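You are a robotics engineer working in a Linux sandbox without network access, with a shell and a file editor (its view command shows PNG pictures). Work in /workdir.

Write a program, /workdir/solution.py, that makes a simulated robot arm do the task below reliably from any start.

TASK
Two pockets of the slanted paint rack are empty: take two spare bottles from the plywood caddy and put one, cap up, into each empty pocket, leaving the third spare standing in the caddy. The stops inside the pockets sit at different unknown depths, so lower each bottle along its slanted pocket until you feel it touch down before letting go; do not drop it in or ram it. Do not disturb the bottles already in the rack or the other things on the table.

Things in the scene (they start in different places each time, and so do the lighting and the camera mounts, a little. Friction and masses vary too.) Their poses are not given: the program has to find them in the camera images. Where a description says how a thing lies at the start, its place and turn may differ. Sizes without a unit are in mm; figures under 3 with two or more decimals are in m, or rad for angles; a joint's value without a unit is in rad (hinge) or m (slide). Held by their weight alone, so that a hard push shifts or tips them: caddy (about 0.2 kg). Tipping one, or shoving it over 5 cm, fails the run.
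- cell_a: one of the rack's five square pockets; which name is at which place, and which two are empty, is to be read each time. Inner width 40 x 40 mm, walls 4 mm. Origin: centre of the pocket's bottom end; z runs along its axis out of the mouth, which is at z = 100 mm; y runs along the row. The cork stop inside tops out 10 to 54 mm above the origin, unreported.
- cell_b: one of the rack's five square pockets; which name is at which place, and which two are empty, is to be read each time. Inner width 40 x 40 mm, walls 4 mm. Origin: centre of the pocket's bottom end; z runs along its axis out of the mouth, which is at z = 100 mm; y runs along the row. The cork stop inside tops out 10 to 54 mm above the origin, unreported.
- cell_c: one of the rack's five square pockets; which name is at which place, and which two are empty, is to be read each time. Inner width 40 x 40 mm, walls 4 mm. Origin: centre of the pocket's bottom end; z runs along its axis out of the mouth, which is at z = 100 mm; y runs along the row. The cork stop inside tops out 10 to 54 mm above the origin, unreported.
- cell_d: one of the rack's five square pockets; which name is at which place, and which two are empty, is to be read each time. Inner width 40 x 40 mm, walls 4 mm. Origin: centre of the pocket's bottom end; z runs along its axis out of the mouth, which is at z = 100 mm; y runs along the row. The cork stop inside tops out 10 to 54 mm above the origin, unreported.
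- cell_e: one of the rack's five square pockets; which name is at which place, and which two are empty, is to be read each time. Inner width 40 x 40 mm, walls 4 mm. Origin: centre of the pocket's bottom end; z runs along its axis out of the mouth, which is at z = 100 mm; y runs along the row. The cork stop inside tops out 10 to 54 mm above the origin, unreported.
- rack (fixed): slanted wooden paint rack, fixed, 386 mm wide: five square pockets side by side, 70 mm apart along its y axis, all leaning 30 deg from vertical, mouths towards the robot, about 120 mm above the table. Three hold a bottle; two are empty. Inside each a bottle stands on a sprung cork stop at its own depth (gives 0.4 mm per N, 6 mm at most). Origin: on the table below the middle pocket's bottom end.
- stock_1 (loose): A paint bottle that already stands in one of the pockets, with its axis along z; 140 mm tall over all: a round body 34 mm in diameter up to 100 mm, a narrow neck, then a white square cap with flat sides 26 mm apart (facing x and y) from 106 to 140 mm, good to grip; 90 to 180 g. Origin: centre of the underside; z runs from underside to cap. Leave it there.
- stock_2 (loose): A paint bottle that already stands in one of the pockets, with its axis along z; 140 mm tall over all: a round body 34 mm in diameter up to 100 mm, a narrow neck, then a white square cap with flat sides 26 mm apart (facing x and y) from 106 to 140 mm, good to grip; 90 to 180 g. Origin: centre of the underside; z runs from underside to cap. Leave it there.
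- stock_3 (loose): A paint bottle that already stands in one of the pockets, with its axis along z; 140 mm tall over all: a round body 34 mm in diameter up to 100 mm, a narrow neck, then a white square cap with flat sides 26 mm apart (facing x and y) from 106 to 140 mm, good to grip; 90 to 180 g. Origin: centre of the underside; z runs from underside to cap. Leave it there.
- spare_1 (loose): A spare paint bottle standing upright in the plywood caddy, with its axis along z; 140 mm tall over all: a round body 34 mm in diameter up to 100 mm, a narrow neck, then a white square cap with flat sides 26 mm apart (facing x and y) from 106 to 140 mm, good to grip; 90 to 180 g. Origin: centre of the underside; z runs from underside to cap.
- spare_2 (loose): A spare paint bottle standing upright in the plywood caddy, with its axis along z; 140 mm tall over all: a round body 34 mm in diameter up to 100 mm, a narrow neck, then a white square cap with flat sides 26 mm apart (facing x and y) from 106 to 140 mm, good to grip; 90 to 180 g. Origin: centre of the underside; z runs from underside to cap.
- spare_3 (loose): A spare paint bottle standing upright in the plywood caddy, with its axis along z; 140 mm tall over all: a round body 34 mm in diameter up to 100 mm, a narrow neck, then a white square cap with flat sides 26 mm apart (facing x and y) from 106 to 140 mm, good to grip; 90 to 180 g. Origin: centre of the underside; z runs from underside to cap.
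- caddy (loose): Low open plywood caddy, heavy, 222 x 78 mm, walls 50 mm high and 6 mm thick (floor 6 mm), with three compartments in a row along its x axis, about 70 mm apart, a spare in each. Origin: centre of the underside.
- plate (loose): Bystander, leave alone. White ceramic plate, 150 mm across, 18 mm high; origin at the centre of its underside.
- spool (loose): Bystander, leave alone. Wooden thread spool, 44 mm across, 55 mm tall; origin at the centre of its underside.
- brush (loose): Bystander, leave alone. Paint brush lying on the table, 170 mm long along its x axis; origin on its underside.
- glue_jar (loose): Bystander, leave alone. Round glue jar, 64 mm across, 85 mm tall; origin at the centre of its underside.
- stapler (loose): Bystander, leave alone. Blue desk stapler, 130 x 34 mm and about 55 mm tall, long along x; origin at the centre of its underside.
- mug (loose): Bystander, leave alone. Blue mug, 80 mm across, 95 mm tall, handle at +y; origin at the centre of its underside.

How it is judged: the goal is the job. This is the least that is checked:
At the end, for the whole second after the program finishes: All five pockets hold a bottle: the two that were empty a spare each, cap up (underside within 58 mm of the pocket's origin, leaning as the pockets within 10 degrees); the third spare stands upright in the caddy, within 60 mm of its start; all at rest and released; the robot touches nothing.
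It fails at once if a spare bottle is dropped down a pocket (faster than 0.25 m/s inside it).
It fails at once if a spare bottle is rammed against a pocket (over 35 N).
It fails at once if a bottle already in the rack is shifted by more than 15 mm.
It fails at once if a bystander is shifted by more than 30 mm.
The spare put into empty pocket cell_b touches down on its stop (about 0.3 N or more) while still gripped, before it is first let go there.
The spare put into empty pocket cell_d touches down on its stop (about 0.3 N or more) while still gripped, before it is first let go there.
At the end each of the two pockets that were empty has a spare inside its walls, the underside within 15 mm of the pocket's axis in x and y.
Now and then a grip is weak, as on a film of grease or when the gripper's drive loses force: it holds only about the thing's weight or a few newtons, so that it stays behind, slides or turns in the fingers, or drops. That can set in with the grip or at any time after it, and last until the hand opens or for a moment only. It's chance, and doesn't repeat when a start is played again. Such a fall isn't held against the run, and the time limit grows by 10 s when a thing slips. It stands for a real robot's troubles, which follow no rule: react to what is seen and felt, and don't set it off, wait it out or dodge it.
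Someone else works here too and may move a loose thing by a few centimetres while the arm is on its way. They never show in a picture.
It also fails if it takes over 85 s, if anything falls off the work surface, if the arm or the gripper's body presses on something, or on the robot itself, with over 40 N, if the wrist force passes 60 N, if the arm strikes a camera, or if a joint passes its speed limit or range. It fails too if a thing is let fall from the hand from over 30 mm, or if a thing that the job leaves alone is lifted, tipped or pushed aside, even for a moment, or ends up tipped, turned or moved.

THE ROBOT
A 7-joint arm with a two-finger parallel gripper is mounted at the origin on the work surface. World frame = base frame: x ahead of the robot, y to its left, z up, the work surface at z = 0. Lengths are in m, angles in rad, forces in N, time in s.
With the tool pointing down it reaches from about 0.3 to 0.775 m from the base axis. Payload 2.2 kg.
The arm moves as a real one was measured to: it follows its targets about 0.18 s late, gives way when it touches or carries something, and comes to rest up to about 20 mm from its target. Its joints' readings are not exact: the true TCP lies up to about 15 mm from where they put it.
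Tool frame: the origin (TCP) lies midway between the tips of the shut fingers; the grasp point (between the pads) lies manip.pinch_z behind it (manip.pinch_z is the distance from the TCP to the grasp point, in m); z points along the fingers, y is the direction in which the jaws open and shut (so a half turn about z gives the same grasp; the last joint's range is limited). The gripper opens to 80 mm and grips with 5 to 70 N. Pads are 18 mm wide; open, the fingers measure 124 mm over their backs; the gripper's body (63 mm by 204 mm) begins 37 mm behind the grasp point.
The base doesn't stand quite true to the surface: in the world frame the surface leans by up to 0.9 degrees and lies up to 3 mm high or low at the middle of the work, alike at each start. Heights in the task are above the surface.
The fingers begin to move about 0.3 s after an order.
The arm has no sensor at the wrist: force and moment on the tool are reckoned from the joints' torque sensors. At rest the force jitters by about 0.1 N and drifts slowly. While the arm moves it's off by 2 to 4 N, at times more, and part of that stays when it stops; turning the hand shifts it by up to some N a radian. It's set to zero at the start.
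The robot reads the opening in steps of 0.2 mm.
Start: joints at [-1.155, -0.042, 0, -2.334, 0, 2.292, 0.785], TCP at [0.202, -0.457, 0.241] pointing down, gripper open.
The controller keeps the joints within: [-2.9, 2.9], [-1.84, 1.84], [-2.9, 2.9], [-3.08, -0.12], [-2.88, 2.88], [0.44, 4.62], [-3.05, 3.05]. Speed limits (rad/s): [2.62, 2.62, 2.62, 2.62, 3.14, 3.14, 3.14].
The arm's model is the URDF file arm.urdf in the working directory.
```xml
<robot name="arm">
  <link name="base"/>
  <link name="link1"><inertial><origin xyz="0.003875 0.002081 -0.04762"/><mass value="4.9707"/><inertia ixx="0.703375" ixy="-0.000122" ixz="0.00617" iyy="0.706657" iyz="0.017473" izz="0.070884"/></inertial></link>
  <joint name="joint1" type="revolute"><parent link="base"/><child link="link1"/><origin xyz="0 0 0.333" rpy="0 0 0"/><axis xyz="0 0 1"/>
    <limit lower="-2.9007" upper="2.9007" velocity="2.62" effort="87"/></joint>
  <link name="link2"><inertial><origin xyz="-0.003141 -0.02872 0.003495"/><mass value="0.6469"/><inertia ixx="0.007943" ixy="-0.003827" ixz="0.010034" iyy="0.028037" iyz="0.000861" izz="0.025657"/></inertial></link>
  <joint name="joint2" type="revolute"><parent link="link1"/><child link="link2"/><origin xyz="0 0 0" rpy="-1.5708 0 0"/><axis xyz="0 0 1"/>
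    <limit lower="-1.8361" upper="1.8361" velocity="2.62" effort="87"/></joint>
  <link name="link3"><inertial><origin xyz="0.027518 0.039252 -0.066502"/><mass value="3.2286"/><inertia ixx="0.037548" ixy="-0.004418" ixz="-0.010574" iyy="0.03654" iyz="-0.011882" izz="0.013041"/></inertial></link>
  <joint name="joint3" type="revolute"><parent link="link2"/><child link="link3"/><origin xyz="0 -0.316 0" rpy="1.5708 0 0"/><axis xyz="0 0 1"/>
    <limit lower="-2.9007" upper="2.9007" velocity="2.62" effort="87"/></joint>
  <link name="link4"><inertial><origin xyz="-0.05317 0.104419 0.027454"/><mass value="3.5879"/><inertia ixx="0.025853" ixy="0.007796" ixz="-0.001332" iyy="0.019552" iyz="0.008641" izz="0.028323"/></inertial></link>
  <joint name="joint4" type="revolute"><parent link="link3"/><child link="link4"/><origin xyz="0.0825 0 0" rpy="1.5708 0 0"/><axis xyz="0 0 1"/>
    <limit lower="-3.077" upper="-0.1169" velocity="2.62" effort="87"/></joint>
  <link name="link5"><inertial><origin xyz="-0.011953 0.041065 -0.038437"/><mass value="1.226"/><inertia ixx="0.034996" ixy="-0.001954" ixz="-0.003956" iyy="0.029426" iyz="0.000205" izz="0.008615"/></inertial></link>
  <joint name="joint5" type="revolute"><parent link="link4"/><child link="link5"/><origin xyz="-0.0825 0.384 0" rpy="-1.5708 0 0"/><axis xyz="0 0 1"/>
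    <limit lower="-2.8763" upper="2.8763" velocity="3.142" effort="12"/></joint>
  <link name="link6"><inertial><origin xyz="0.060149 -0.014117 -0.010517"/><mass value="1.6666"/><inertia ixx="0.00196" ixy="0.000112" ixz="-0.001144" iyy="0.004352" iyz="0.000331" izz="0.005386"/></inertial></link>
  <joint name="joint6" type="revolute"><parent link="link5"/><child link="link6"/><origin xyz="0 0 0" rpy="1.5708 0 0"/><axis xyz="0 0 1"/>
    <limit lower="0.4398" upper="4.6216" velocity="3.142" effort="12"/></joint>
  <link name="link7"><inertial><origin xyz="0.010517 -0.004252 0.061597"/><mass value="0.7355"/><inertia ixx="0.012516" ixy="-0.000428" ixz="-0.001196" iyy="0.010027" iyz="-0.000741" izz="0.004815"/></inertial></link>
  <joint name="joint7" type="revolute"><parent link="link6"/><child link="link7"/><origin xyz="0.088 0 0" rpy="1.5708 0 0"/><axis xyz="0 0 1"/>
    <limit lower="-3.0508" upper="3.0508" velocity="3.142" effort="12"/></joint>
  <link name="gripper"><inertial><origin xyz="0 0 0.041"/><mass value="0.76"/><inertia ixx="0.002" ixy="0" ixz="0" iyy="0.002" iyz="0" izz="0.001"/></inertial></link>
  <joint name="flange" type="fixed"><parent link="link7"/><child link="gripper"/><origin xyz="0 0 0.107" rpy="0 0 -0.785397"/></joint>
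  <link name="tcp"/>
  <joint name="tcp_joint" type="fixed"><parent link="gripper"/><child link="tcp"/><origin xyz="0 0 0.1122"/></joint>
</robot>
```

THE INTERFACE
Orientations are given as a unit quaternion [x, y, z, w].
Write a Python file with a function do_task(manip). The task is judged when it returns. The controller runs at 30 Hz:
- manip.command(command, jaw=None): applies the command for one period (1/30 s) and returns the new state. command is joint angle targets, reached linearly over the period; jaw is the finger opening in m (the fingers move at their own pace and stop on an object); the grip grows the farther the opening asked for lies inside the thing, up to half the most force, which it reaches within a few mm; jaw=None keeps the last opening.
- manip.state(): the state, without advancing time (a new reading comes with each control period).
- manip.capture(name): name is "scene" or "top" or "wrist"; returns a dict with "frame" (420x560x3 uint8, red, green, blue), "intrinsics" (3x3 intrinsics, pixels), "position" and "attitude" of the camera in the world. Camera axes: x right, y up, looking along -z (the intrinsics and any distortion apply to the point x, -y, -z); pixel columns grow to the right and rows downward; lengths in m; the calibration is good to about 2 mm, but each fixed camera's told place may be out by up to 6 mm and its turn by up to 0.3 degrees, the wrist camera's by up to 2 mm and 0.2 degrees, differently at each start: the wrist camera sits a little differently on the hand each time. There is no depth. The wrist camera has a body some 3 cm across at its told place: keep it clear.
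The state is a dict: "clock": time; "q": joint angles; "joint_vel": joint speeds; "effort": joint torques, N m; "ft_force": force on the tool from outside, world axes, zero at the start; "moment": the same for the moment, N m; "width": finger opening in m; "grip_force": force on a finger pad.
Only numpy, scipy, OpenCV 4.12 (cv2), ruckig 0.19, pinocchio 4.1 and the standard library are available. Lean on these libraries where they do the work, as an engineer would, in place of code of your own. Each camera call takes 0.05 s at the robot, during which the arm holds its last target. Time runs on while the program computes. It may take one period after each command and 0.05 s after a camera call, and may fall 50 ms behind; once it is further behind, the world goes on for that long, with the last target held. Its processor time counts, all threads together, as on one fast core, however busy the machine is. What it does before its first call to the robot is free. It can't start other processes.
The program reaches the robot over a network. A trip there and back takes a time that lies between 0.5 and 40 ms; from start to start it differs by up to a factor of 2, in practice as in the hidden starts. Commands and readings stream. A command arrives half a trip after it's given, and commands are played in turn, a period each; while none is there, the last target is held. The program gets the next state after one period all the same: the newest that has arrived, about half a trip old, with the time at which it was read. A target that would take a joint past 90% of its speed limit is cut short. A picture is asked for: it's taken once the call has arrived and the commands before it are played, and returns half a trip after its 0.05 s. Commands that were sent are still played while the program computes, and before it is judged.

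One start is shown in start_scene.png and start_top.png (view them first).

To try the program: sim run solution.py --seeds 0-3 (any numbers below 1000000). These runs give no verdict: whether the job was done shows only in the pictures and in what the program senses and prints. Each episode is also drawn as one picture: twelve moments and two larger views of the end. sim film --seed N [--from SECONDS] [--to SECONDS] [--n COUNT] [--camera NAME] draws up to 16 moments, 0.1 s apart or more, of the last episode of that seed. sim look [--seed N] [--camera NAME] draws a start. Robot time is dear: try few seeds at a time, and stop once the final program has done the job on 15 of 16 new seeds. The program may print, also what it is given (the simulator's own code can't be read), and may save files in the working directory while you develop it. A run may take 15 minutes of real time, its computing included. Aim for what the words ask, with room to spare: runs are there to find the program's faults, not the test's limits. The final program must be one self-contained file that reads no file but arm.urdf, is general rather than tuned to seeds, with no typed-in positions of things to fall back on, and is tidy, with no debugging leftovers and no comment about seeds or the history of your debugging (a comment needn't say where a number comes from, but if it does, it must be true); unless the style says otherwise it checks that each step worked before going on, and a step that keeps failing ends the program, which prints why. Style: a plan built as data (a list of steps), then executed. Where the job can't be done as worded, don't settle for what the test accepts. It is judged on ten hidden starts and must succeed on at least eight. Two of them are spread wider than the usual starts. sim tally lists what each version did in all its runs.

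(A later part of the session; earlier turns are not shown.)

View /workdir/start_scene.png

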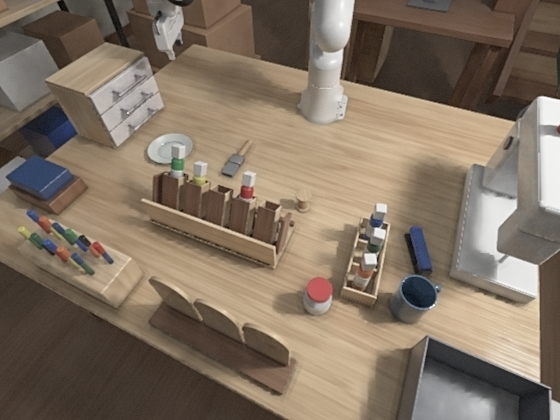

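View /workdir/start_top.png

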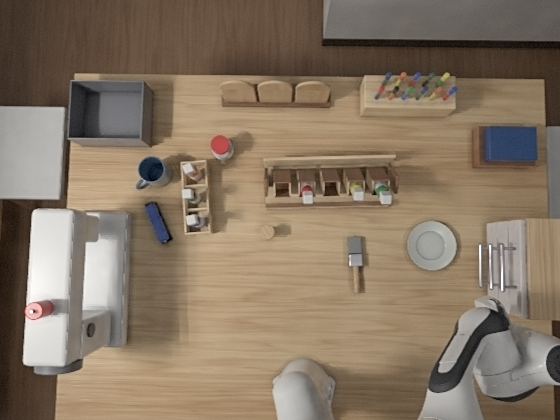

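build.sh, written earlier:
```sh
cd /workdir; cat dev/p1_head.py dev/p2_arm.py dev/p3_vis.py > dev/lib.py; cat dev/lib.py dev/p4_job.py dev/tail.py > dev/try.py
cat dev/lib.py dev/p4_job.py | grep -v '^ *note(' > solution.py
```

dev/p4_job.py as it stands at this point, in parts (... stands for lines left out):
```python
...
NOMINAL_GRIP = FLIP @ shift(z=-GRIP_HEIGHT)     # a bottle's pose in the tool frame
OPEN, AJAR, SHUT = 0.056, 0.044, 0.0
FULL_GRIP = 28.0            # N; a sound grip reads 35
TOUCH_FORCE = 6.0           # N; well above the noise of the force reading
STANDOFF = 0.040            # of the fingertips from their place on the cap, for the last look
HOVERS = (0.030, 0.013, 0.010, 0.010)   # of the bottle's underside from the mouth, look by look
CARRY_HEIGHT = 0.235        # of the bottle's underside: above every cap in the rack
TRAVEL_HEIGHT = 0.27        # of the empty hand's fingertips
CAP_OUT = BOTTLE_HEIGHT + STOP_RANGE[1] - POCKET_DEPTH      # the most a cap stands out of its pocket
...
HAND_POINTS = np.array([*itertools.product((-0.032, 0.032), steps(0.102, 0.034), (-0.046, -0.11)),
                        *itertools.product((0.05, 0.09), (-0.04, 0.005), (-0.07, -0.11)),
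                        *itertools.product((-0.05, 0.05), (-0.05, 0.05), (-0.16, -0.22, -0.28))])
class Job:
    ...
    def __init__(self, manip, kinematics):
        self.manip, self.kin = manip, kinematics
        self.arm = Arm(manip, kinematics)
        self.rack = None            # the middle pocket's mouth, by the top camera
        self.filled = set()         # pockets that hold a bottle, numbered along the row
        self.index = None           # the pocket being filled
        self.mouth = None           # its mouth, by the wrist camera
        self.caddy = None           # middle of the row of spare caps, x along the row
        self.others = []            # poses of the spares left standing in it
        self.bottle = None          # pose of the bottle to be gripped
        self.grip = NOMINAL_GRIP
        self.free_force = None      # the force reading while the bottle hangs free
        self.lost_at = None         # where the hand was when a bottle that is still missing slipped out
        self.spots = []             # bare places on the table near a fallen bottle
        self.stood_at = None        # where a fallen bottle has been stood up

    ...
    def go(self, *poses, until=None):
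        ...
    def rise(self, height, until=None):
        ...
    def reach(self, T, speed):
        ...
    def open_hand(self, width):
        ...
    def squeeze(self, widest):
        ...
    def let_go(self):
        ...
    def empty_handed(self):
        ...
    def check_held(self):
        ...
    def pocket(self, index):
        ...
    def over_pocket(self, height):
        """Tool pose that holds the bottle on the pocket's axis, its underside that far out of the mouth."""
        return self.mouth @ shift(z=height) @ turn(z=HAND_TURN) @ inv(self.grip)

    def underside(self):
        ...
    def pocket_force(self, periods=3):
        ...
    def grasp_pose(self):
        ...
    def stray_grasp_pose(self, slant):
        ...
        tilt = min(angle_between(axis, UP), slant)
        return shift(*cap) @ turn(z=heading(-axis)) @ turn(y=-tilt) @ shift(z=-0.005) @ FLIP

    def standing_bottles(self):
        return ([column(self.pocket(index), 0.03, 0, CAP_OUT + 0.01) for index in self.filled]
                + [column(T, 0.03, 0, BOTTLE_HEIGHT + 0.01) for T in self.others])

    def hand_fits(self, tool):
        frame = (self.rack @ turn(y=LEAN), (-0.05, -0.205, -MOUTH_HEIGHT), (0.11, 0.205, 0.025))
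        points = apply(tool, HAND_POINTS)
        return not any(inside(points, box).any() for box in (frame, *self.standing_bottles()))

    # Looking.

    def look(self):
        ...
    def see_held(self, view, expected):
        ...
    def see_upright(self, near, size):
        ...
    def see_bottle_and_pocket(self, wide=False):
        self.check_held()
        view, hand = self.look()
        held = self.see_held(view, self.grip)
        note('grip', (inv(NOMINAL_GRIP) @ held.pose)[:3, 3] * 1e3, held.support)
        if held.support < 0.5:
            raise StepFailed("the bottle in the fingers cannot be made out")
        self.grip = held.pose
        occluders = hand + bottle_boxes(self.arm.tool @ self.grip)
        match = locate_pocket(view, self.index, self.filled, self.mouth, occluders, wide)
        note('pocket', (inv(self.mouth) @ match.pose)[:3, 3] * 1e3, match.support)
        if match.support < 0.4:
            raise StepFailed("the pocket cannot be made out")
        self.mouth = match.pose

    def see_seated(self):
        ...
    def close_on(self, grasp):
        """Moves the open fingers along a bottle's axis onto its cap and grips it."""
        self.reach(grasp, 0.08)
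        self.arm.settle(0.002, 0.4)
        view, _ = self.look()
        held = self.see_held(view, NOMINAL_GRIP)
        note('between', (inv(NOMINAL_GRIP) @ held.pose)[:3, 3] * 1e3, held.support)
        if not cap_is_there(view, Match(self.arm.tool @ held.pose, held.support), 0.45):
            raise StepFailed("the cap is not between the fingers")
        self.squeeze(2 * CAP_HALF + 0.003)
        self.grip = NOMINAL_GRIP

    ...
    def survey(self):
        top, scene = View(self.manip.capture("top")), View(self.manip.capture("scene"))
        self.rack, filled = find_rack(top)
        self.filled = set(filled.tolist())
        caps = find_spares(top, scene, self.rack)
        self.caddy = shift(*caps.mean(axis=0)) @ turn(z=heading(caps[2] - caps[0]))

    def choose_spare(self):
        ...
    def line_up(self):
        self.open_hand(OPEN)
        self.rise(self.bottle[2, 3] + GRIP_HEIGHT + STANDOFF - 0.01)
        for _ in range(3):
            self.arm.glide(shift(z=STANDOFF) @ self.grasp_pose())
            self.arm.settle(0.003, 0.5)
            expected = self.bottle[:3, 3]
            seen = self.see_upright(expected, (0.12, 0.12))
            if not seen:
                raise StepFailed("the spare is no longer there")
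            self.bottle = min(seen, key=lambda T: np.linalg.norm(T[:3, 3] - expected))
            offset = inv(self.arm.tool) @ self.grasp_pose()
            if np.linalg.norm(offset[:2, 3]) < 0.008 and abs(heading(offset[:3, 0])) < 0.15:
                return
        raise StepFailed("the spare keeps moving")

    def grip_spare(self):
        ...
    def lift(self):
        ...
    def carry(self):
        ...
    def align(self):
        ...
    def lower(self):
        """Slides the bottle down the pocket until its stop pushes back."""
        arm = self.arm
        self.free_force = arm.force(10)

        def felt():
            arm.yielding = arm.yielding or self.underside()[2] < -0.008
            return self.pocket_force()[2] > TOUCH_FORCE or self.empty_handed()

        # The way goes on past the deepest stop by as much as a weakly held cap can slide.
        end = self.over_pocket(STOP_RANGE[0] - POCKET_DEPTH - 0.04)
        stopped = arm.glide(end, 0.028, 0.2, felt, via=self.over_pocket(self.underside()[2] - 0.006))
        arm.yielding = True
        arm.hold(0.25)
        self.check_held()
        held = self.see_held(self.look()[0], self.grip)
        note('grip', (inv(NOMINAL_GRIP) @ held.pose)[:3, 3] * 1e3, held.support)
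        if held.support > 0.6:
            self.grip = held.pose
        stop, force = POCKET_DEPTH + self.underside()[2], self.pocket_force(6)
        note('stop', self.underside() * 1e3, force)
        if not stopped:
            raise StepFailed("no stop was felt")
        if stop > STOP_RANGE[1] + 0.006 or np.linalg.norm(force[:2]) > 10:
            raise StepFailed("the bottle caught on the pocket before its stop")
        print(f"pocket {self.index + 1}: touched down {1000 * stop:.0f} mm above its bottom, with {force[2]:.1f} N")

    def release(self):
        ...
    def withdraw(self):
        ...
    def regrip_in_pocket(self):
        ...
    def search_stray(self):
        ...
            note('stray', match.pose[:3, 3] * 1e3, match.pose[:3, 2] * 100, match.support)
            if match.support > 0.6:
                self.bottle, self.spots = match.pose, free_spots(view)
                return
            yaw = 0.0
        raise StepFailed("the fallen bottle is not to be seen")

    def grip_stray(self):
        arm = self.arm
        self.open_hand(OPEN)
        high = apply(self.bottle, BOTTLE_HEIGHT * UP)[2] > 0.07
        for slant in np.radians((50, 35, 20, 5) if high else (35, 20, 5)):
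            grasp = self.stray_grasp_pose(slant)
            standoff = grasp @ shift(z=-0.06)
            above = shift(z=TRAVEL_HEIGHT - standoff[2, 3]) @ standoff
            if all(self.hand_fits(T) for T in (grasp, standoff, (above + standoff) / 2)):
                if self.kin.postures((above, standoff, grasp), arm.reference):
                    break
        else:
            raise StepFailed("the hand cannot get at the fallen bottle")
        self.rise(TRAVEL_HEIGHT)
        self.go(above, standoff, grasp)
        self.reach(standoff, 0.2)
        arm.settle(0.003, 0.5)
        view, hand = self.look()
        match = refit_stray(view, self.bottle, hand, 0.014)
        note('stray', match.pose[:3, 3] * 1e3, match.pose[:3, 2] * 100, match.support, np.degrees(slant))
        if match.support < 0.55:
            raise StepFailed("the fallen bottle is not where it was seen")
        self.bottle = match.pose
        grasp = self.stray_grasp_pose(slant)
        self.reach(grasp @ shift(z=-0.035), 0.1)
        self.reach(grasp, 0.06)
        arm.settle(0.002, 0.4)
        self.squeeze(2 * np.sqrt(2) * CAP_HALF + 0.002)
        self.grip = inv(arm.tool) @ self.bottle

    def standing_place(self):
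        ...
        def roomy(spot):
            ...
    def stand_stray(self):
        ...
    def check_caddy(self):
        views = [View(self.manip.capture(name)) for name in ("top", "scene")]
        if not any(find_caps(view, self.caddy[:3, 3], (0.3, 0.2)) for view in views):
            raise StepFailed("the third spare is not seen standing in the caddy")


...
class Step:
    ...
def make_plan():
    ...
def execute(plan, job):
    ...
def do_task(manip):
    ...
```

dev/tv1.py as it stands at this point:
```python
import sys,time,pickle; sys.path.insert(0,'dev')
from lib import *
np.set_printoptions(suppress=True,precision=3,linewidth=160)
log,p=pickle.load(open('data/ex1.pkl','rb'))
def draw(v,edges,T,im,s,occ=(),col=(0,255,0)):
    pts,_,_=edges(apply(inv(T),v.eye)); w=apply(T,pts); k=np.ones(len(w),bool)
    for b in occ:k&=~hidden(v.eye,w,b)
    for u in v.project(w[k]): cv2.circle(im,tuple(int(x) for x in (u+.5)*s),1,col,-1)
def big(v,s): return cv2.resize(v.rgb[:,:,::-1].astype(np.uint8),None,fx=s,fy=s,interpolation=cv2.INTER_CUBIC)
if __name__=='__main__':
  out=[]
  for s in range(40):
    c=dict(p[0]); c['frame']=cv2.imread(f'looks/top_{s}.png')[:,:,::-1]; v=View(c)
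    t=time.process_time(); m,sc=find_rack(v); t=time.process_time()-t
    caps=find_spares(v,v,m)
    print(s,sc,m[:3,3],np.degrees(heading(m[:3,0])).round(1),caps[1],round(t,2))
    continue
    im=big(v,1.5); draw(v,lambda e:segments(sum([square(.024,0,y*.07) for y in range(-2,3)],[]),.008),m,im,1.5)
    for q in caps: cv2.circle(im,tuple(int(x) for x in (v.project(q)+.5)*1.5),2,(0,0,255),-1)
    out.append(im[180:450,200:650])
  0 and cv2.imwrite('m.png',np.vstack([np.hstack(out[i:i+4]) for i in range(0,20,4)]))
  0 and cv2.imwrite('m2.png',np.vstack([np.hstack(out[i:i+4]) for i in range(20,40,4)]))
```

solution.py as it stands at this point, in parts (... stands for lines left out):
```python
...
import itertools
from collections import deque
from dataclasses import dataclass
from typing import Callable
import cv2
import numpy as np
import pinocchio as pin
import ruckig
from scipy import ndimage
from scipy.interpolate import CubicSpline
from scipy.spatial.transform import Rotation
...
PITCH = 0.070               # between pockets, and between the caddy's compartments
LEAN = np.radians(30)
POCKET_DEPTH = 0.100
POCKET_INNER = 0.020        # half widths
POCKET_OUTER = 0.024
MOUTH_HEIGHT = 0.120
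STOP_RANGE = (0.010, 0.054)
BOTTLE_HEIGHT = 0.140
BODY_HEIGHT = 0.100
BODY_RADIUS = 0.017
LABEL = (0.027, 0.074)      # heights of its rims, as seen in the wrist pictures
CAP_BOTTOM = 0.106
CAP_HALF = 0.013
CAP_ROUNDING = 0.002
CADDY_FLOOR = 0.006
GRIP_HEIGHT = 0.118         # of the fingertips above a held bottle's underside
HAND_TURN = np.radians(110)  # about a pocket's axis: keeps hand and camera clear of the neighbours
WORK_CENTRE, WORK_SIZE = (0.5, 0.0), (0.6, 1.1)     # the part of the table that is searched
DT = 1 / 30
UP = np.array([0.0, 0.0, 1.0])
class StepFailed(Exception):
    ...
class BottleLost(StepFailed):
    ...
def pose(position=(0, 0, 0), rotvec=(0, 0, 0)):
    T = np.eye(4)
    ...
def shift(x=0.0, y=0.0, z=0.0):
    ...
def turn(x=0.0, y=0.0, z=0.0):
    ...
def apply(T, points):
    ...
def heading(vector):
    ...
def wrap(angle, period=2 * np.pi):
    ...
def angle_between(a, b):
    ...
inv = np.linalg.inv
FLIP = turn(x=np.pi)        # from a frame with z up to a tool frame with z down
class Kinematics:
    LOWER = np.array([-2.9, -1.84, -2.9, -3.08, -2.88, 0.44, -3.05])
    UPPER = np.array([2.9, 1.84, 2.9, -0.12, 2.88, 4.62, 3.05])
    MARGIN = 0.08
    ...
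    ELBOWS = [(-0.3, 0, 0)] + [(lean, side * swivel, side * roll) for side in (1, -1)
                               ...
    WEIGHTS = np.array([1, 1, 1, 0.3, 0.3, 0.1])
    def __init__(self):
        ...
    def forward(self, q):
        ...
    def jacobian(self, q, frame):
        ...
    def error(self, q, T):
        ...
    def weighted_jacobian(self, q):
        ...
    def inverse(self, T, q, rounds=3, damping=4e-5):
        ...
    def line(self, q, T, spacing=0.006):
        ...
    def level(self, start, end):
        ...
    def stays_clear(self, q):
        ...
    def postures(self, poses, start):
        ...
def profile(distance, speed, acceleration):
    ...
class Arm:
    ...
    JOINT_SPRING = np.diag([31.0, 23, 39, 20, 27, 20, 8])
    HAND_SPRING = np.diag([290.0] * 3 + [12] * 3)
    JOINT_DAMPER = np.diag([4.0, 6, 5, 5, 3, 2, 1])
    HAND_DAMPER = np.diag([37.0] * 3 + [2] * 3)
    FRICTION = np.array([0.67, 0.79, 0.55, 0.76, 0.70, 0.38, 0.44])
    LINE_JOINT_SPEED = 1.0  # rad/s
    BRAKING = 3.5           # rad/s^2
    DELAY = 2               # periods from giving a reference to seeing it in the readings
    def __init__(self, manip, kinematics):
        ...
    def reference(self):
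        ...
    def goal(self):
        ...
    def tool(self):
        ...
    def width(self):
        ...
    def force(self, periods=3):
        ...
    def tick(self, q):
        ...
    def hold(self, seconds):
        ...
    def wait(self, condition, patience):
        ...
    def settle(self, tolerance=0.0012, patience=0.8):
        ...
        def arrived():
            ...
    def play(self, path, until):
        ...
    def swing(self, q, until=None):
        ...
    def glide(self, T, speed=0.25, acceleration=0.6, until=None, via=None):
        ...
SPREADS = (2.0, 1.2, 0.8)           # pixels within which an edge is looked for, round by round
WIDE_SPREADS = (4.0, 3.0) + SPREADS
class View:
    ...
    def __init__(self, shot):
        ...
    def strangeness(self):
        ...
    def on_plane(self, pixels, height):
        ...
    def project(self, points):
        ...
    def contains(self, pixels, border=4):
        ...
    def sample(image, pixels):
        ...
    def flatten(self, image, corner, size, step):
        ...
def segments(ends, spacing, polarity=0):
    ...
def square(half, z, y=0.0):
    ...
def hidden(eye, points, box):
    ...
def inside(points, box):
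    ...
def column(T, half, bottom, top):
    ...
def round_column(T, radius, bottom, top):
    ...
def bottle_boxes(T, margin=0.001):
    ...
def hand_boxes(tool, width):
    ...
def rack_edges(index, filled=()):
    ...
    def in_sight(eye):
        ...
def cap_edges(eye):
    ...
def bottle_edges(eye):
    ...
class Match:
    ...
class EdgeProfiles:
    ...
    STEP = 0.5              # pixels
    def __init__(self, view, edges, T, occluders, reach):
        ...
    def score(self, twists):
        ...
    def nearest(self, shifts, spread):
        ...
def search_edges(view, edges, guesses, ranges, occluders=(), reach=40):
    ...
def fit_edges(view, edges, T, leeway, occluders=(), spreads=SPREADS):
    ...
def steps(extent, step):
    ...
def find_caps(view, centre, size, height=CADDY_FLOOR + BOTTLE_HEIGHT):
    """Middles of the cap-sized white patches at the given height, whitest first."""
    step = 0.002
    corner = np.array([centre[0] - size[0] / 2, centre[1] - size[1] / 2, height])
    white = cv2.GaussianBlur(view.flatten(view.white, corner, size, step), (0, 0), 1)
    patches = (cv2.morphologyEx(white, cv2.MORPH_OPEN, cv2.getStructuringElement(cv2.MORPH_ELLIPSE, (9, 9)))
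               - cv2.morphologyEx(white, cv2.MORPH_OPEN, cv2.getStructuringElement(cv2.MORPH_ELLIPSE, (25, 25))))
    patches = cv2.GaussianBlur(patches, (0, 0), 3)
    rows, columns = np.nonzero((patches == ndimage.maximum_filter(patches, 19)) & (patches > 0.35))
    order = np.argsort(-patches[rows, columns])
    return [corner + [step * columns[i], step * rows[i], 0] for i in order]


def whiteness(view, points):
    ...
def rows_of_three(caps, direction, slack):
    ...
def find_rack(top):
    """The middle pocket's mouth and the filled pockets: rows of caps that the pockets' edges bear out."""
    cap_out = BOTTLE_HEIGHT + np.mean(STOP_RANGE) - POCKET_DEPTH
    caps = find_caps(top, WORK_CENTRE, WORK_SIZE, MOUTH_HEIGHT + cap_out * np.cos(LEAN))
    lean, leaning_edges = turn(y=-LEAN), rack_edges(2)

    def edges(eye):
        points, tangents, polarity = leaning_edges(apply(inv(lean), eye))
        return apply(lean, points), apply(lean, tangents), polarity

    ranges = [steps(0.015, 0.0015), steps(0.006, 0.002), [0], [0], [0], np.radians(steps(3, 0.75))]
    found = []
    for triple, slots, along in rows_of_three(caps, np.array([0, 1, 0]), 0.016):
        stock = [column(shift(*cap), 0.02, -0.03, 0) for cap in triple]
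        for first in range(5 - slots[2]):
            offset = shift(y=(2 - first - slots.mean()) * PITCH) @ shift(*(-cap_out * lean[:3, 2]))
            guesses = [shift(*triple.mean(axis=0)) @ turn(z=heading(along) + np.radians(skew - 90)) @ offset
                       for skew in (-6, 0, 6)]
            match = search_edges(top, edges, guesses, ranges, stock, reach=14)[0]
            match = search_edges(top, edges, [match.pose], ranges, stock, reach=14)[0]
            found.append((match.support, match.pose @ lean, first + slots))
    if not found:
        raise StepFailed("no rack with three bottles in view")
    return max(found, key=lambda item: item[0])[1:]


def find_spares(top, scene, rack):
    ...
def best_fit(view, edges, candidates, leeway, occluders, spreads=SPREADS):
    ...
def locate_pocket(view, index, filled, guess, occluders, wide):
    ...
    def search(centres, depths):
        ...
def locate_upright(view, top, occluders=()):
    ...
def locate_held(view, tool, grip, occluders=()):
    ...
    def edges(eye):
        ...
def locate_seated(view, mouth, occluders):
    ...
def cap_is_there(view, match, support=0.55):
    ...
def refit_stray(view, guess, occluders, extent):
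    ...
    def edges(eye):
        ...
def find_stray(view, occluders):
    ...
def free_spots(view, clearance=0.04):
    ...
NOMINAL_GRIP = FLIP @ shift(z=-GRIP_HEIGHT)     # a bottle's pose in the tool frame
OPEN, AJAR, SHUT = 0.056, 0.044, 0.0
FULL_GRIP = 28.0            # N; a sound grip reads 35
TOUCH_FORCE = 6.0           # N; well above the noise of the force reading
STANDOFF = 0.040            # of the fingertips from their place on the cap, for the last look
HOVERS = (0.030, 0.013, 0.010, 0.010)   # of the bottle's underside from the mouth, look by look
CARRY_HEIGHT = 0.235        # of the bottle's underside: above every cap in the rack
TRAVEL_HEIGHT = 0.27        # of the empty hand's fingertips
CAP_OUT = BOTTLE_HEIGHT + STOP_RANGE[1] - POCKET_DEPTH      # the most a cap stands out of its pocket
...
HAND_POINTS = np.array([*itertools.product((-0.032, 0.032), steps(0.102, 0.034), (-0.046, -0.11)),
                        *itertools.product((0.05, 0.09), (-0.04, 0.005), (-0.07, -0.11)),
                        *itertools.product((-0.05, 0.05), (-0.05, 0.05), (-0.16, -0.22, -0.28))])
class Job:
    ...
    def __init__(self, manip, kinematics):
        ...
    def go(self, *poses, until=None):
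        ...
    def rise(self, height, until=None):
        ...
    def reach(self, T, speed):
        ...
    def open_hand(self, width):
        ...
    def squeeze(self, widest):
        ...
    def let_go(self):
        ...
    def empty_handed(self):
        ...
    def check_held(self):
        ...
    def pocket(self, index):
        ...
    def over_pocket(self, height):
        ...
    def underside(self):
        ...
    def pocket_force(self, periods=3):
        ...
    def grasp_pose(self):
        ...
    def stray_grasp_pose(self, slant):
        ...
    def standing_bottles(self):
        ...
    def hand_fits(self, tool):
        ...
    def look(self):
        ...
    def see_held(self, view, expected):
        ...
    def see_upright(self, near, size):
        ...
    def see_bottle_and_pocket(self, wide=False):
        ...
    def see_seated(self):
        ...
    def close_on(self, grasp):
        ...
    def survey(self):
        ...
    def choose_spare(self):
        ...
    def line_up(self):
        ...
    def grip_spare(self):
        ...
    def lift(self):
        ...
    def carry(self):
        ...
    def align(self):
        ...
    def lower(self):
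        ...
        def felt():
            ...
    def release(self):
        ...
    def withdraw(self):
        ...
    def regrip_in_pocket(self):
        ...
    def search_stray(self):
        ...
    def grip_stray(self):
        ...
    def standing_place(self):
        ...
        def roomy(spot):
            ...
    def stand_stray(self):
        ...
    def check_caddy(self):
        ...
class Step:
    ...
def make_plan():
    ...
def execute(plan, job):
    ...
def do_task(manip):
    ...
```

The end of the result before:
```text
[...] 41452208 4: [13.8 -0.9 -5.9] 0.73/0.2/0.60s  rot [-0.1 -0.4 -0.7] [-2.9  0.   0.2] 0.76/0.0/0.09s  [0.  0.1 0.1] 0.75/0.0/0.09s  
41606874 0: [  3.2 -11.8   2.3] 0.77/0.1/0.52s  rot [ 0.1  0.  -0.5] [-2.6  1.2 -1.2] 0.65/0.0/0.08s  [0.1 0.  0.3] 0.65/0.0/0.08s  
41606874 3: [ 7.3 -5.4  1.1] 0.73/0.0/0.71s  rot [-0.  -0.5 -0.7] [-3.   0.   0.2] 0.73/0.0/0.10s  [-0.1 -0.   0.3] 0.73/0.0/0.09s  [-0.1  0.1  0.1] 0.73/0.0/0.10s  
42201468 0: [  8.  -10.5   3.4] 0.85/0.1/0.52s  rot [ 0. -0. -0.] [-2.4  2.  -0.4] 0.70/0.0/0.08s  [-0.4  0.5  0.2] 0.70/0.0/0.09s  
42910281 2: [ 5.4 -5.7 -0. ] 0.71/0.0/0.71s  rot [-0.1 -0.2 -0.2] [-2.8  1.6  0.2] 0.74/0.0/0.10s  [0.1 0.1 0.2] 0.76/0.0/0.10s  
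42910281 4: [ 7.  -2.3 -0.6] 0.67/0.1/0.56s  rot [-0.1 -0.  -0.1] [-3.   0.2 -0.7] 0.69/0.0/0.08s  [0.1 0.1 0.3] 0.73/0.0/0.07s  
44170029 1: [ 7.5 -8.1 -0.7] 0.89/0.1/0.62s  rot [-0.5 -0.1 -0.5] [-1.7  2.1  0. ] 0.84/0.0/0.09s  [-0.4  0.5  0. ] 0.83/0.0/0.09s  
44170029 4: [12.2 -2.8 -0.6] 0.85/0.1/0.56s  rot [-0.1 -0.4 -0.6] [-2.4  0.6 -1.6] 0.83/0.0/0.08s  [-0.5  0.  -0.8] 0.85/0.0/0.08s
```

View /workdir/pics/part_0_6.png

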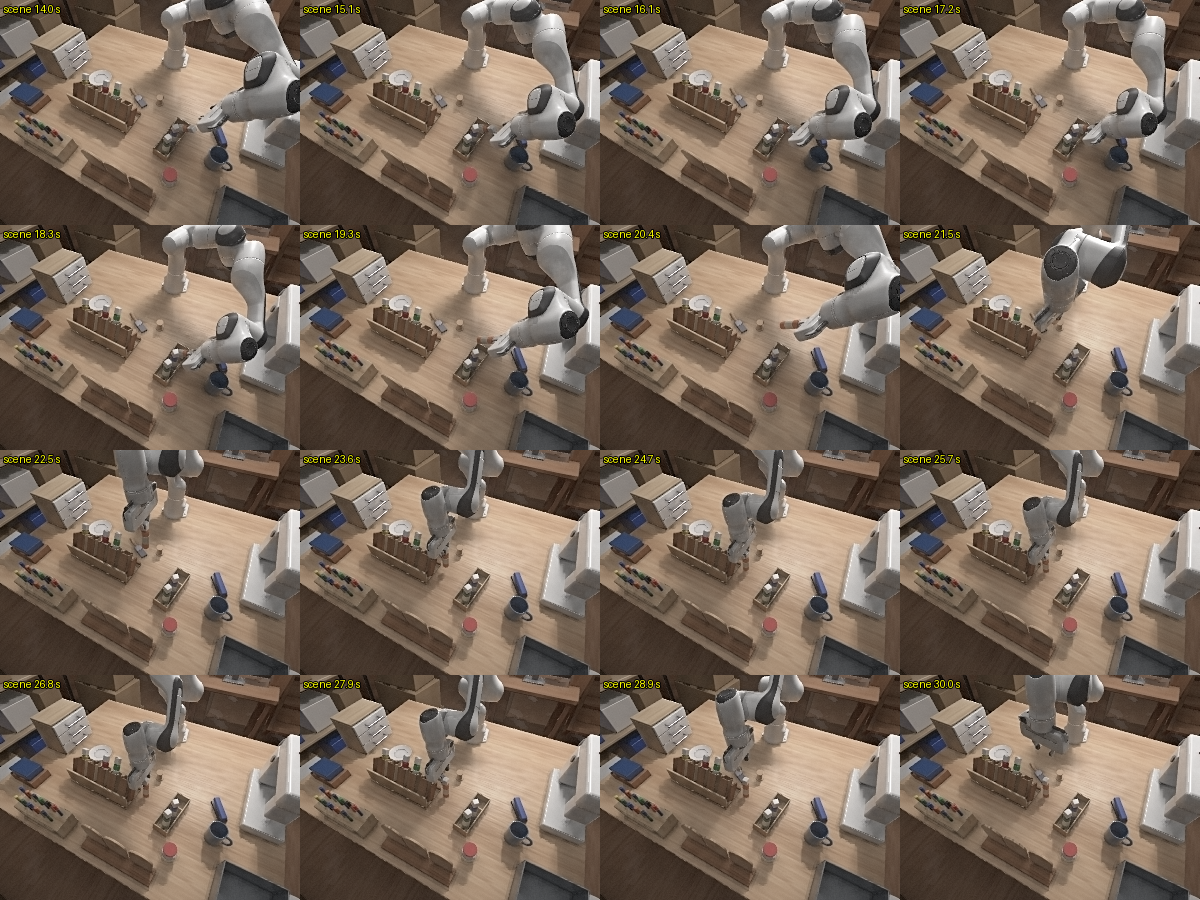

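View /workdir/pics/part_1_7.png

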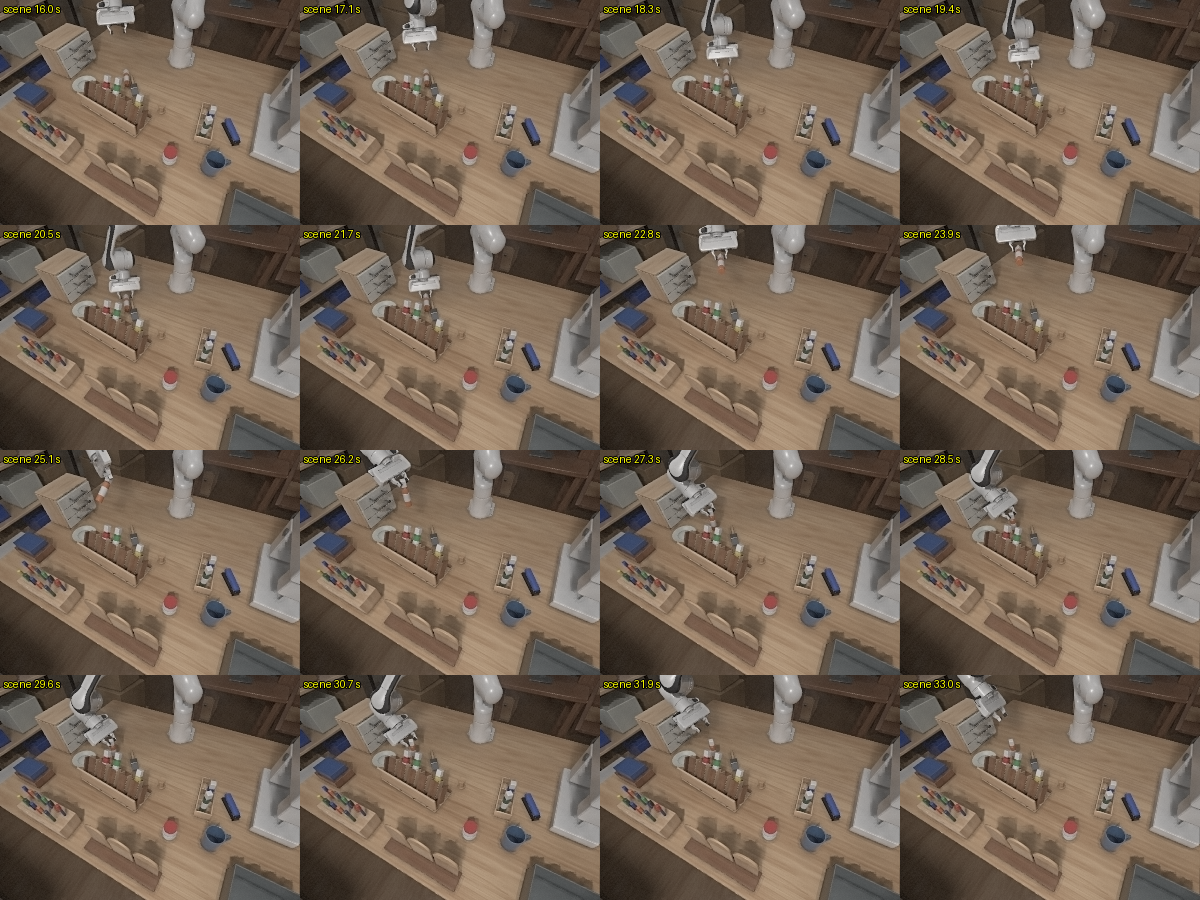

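```bash
cd /workdir; python3 - <<'E'
s=open('dev/p4_job.py').read()
s=s.replace("CAP_OUT = ","SIDE_LIMIT = 0.46           # a slanted hand keeps within this y, as tall things stand at the table's sides\nCAP_OUT = ")
s=s.replace("        self.grip = NOMINAL_GRIP\n        self.free_force","        self.grip = NOMINAL_GRIP\n        self.hand_turn = HAND_TURN\n        self.free_force")
s=s.replace("shift(z=height) @ turn(z=HAND_TURN)","shift(z=height) @ turn(z=self.hand_turn)")
s=s.replace("""        self.grip = held.pose
        occluders""","""        self.grip = held.pose
        if angle_between(self.grip[:3, 2], -UP) > 0.07:
            # It has turned in the fingers; with the jaws square to the row its weight keeps it in line.
            self.hand_turn = np.pi / 2
        occluders""")
s=s.replace("""        self.squeeze(2 * CAP_HALF + 0.003)
        self.grip = NOMINAL_GRIP
""","""        self.squeeze(2 * CAP_HALF + 0.003)
        self.grip, self.hand_turn = NOMINAL_GRIP, HAND_TURN
""")
s=s.replace("""        if not cap_is_there(view, Match(self.arm.tool @ held.pose, held.support), 0.45):
""","""        off_centre = np.linalg.norm(apply(held.pose, GRIP_HEIGHT * UP)[:2])
        if off_centre > 0.007 or not cap_is_there(view, Match(self.arm.tool @ held.pose, held.support), 0.45):
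""")
s=s.replace("""    def hand_fits(self, tool):
""","""    def hand_fits(self, tool, side_limit=SIDE_LIMIT):
""").replace("""        return not any(inside(points, box).any() for box in (frame, *self.standing_bottles()))
""","""        return (np.abs(points[:, 1]).max() < side_limit
                and not any(inside(points, box).any() for box in (frame, *self.standing_bottles())))
""")
a=s.index("    def grip_stray(self):"); b=s.index("        arm.settle(0.003, 0.5)\n        view, hand = self.look()\n        match = refit_stray(view, self.bottle")
s=s[:a]+'''    def stray_approach(self):
        """The slant and the way in for the most slanted grasp that hand and arm have room for."""
        high = apply(self.bottle, BOTTLE_HEIGHT * UP)[2] > 0.07
        slants = np.radians((50, 35, 20, 5) if high else (35, 20, 5))
        for side_limit, slant in itertools.product((SIDE_LIMIT, WORK_SIZE[1] / 2), slants):
            grasp = self.stray_grasp_pose(slant)
            standoff = grasp @ shift(z=-0.06)
            way = [shift(z=max(TRAVEL_HEIGHT - standoff[2, 3], 0.01)) @ standoff, standoff, grasp]
            if all(self.hand_fits(T, side_limit) for T in (*way, (way[0] + standoff) / 2)):
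                if self.kin.postures(way, self.arm.reference):
                    return slant, way
        raise StepFailed("the hand cannot get at the fallen bottle")

    def grip_stray(self):
        arm = self.arm
        self.open_hand(OPEN)
        self.rise(TRAVEL_HEIGHT)
        slant, way = self.stray_approach()
        self.go(*way)
        self.reach(way[1], 0.2)
'''+s[b:]
s=s.replace("""        if not any(find_caps(view, self.caddy[:3, 3], (0.3, 0.2)) for view in views):
""","""        near = (self.others or [self.caddy])[-1][:3, 3]
        if not any(find_caps(view, near, (0.14, 0.14)) for view in views):
""")
open('dev/p4_job.py','w').write(s)
E
sh dev/build.sh
for s in $(seq 40 99); do f=$(sim look --seed $s --camera top | awk '{print $2}'); mv $f looks/top_$s.png; done
cat > dev/tv6.py <<'E'
import sys; sys.path.insert(0,'dev')
from tv1 import *
import lib
src=open('dev/lib.py').read().replace("    return max(found, key=lambda item: item[0])[1:]","    global FOUND; FOUND=found\n    return max(found, key=lambda item: item[0])[1:]").replace("    order = np.argsort(-patches[rows, columns])","    order = np.argsort(-patches[rows, columns]); global PAT; PAT=(patches,corner)")
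L={}; exec(src,L); out=[]; S=[]
for s in range(100):
    c=dict(p[0]); c['frame']=cv2.imread(f'looks/top_{s}.png')[:,:,::-1]; v=L['View'](c)
    m,f=L['find_rack'](v); F=sorted(L['FOUND'],key=lambda x:-x[0]); riv=[x[0] for x in F if np.linalg.norm(x[1][:3,3]-m[:3,3])>.03]
    caps=L['find_spares'](v,v,m); P,co=L['PAT']; val=lambda q,r:P[int((q[1]-co[1])/.002)-r:int((q[1]-co[1])/.002)+r+1,int((q[0]-co[0])/.002)-r:int((q[0]-co[0])/.002)+r+1].max()
    st=[v.on_plane(v.project(apply(m,(0,(k-2)*.07,.072)))[None],.146)[0] for k in f]
    S.append([F[0][0],F[0][0]-max(riv+[0]),min(val(q,2) for q in caps),min(val(q,8) for q in st),m[0,3]])
    if s>=40:
        im=big(v,1); draw(v,lambda e:segments(sum([square(.024,0,(y-2)*.07) for y in range(5) if y not in f],[]),.01),m,im,1)
        for q in caps: cv2.circle(im,tuple(int(x) for x in v.project(q)),2,(0,0,255),-1)
        out.append(im[130:290,140:440])
print(np.percentile(S,[0,2,10,50,100],axis=0),np.argmin(S,axis=0))
cv2.imwrite('m.png',np.vstack([np.hstack(out[i:i+6]) for i in range(0,60,6)]))
E
OMP_NUM_THREADS=1 python3 dev/tv6.py
```

View /workdir/m.png

```text
[[0.229 0.006 0.838 0.792 0.461]
 [0.253 0.026 0.886 0.866 0.468]
 [0.275 0.044 1.034 0.961 0.493]
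 [0.337 0.066 1.164 1.108 0.549]
 [0.426 0.426 1.375 1.361 0.662]] [11 88 31 81 61]
```

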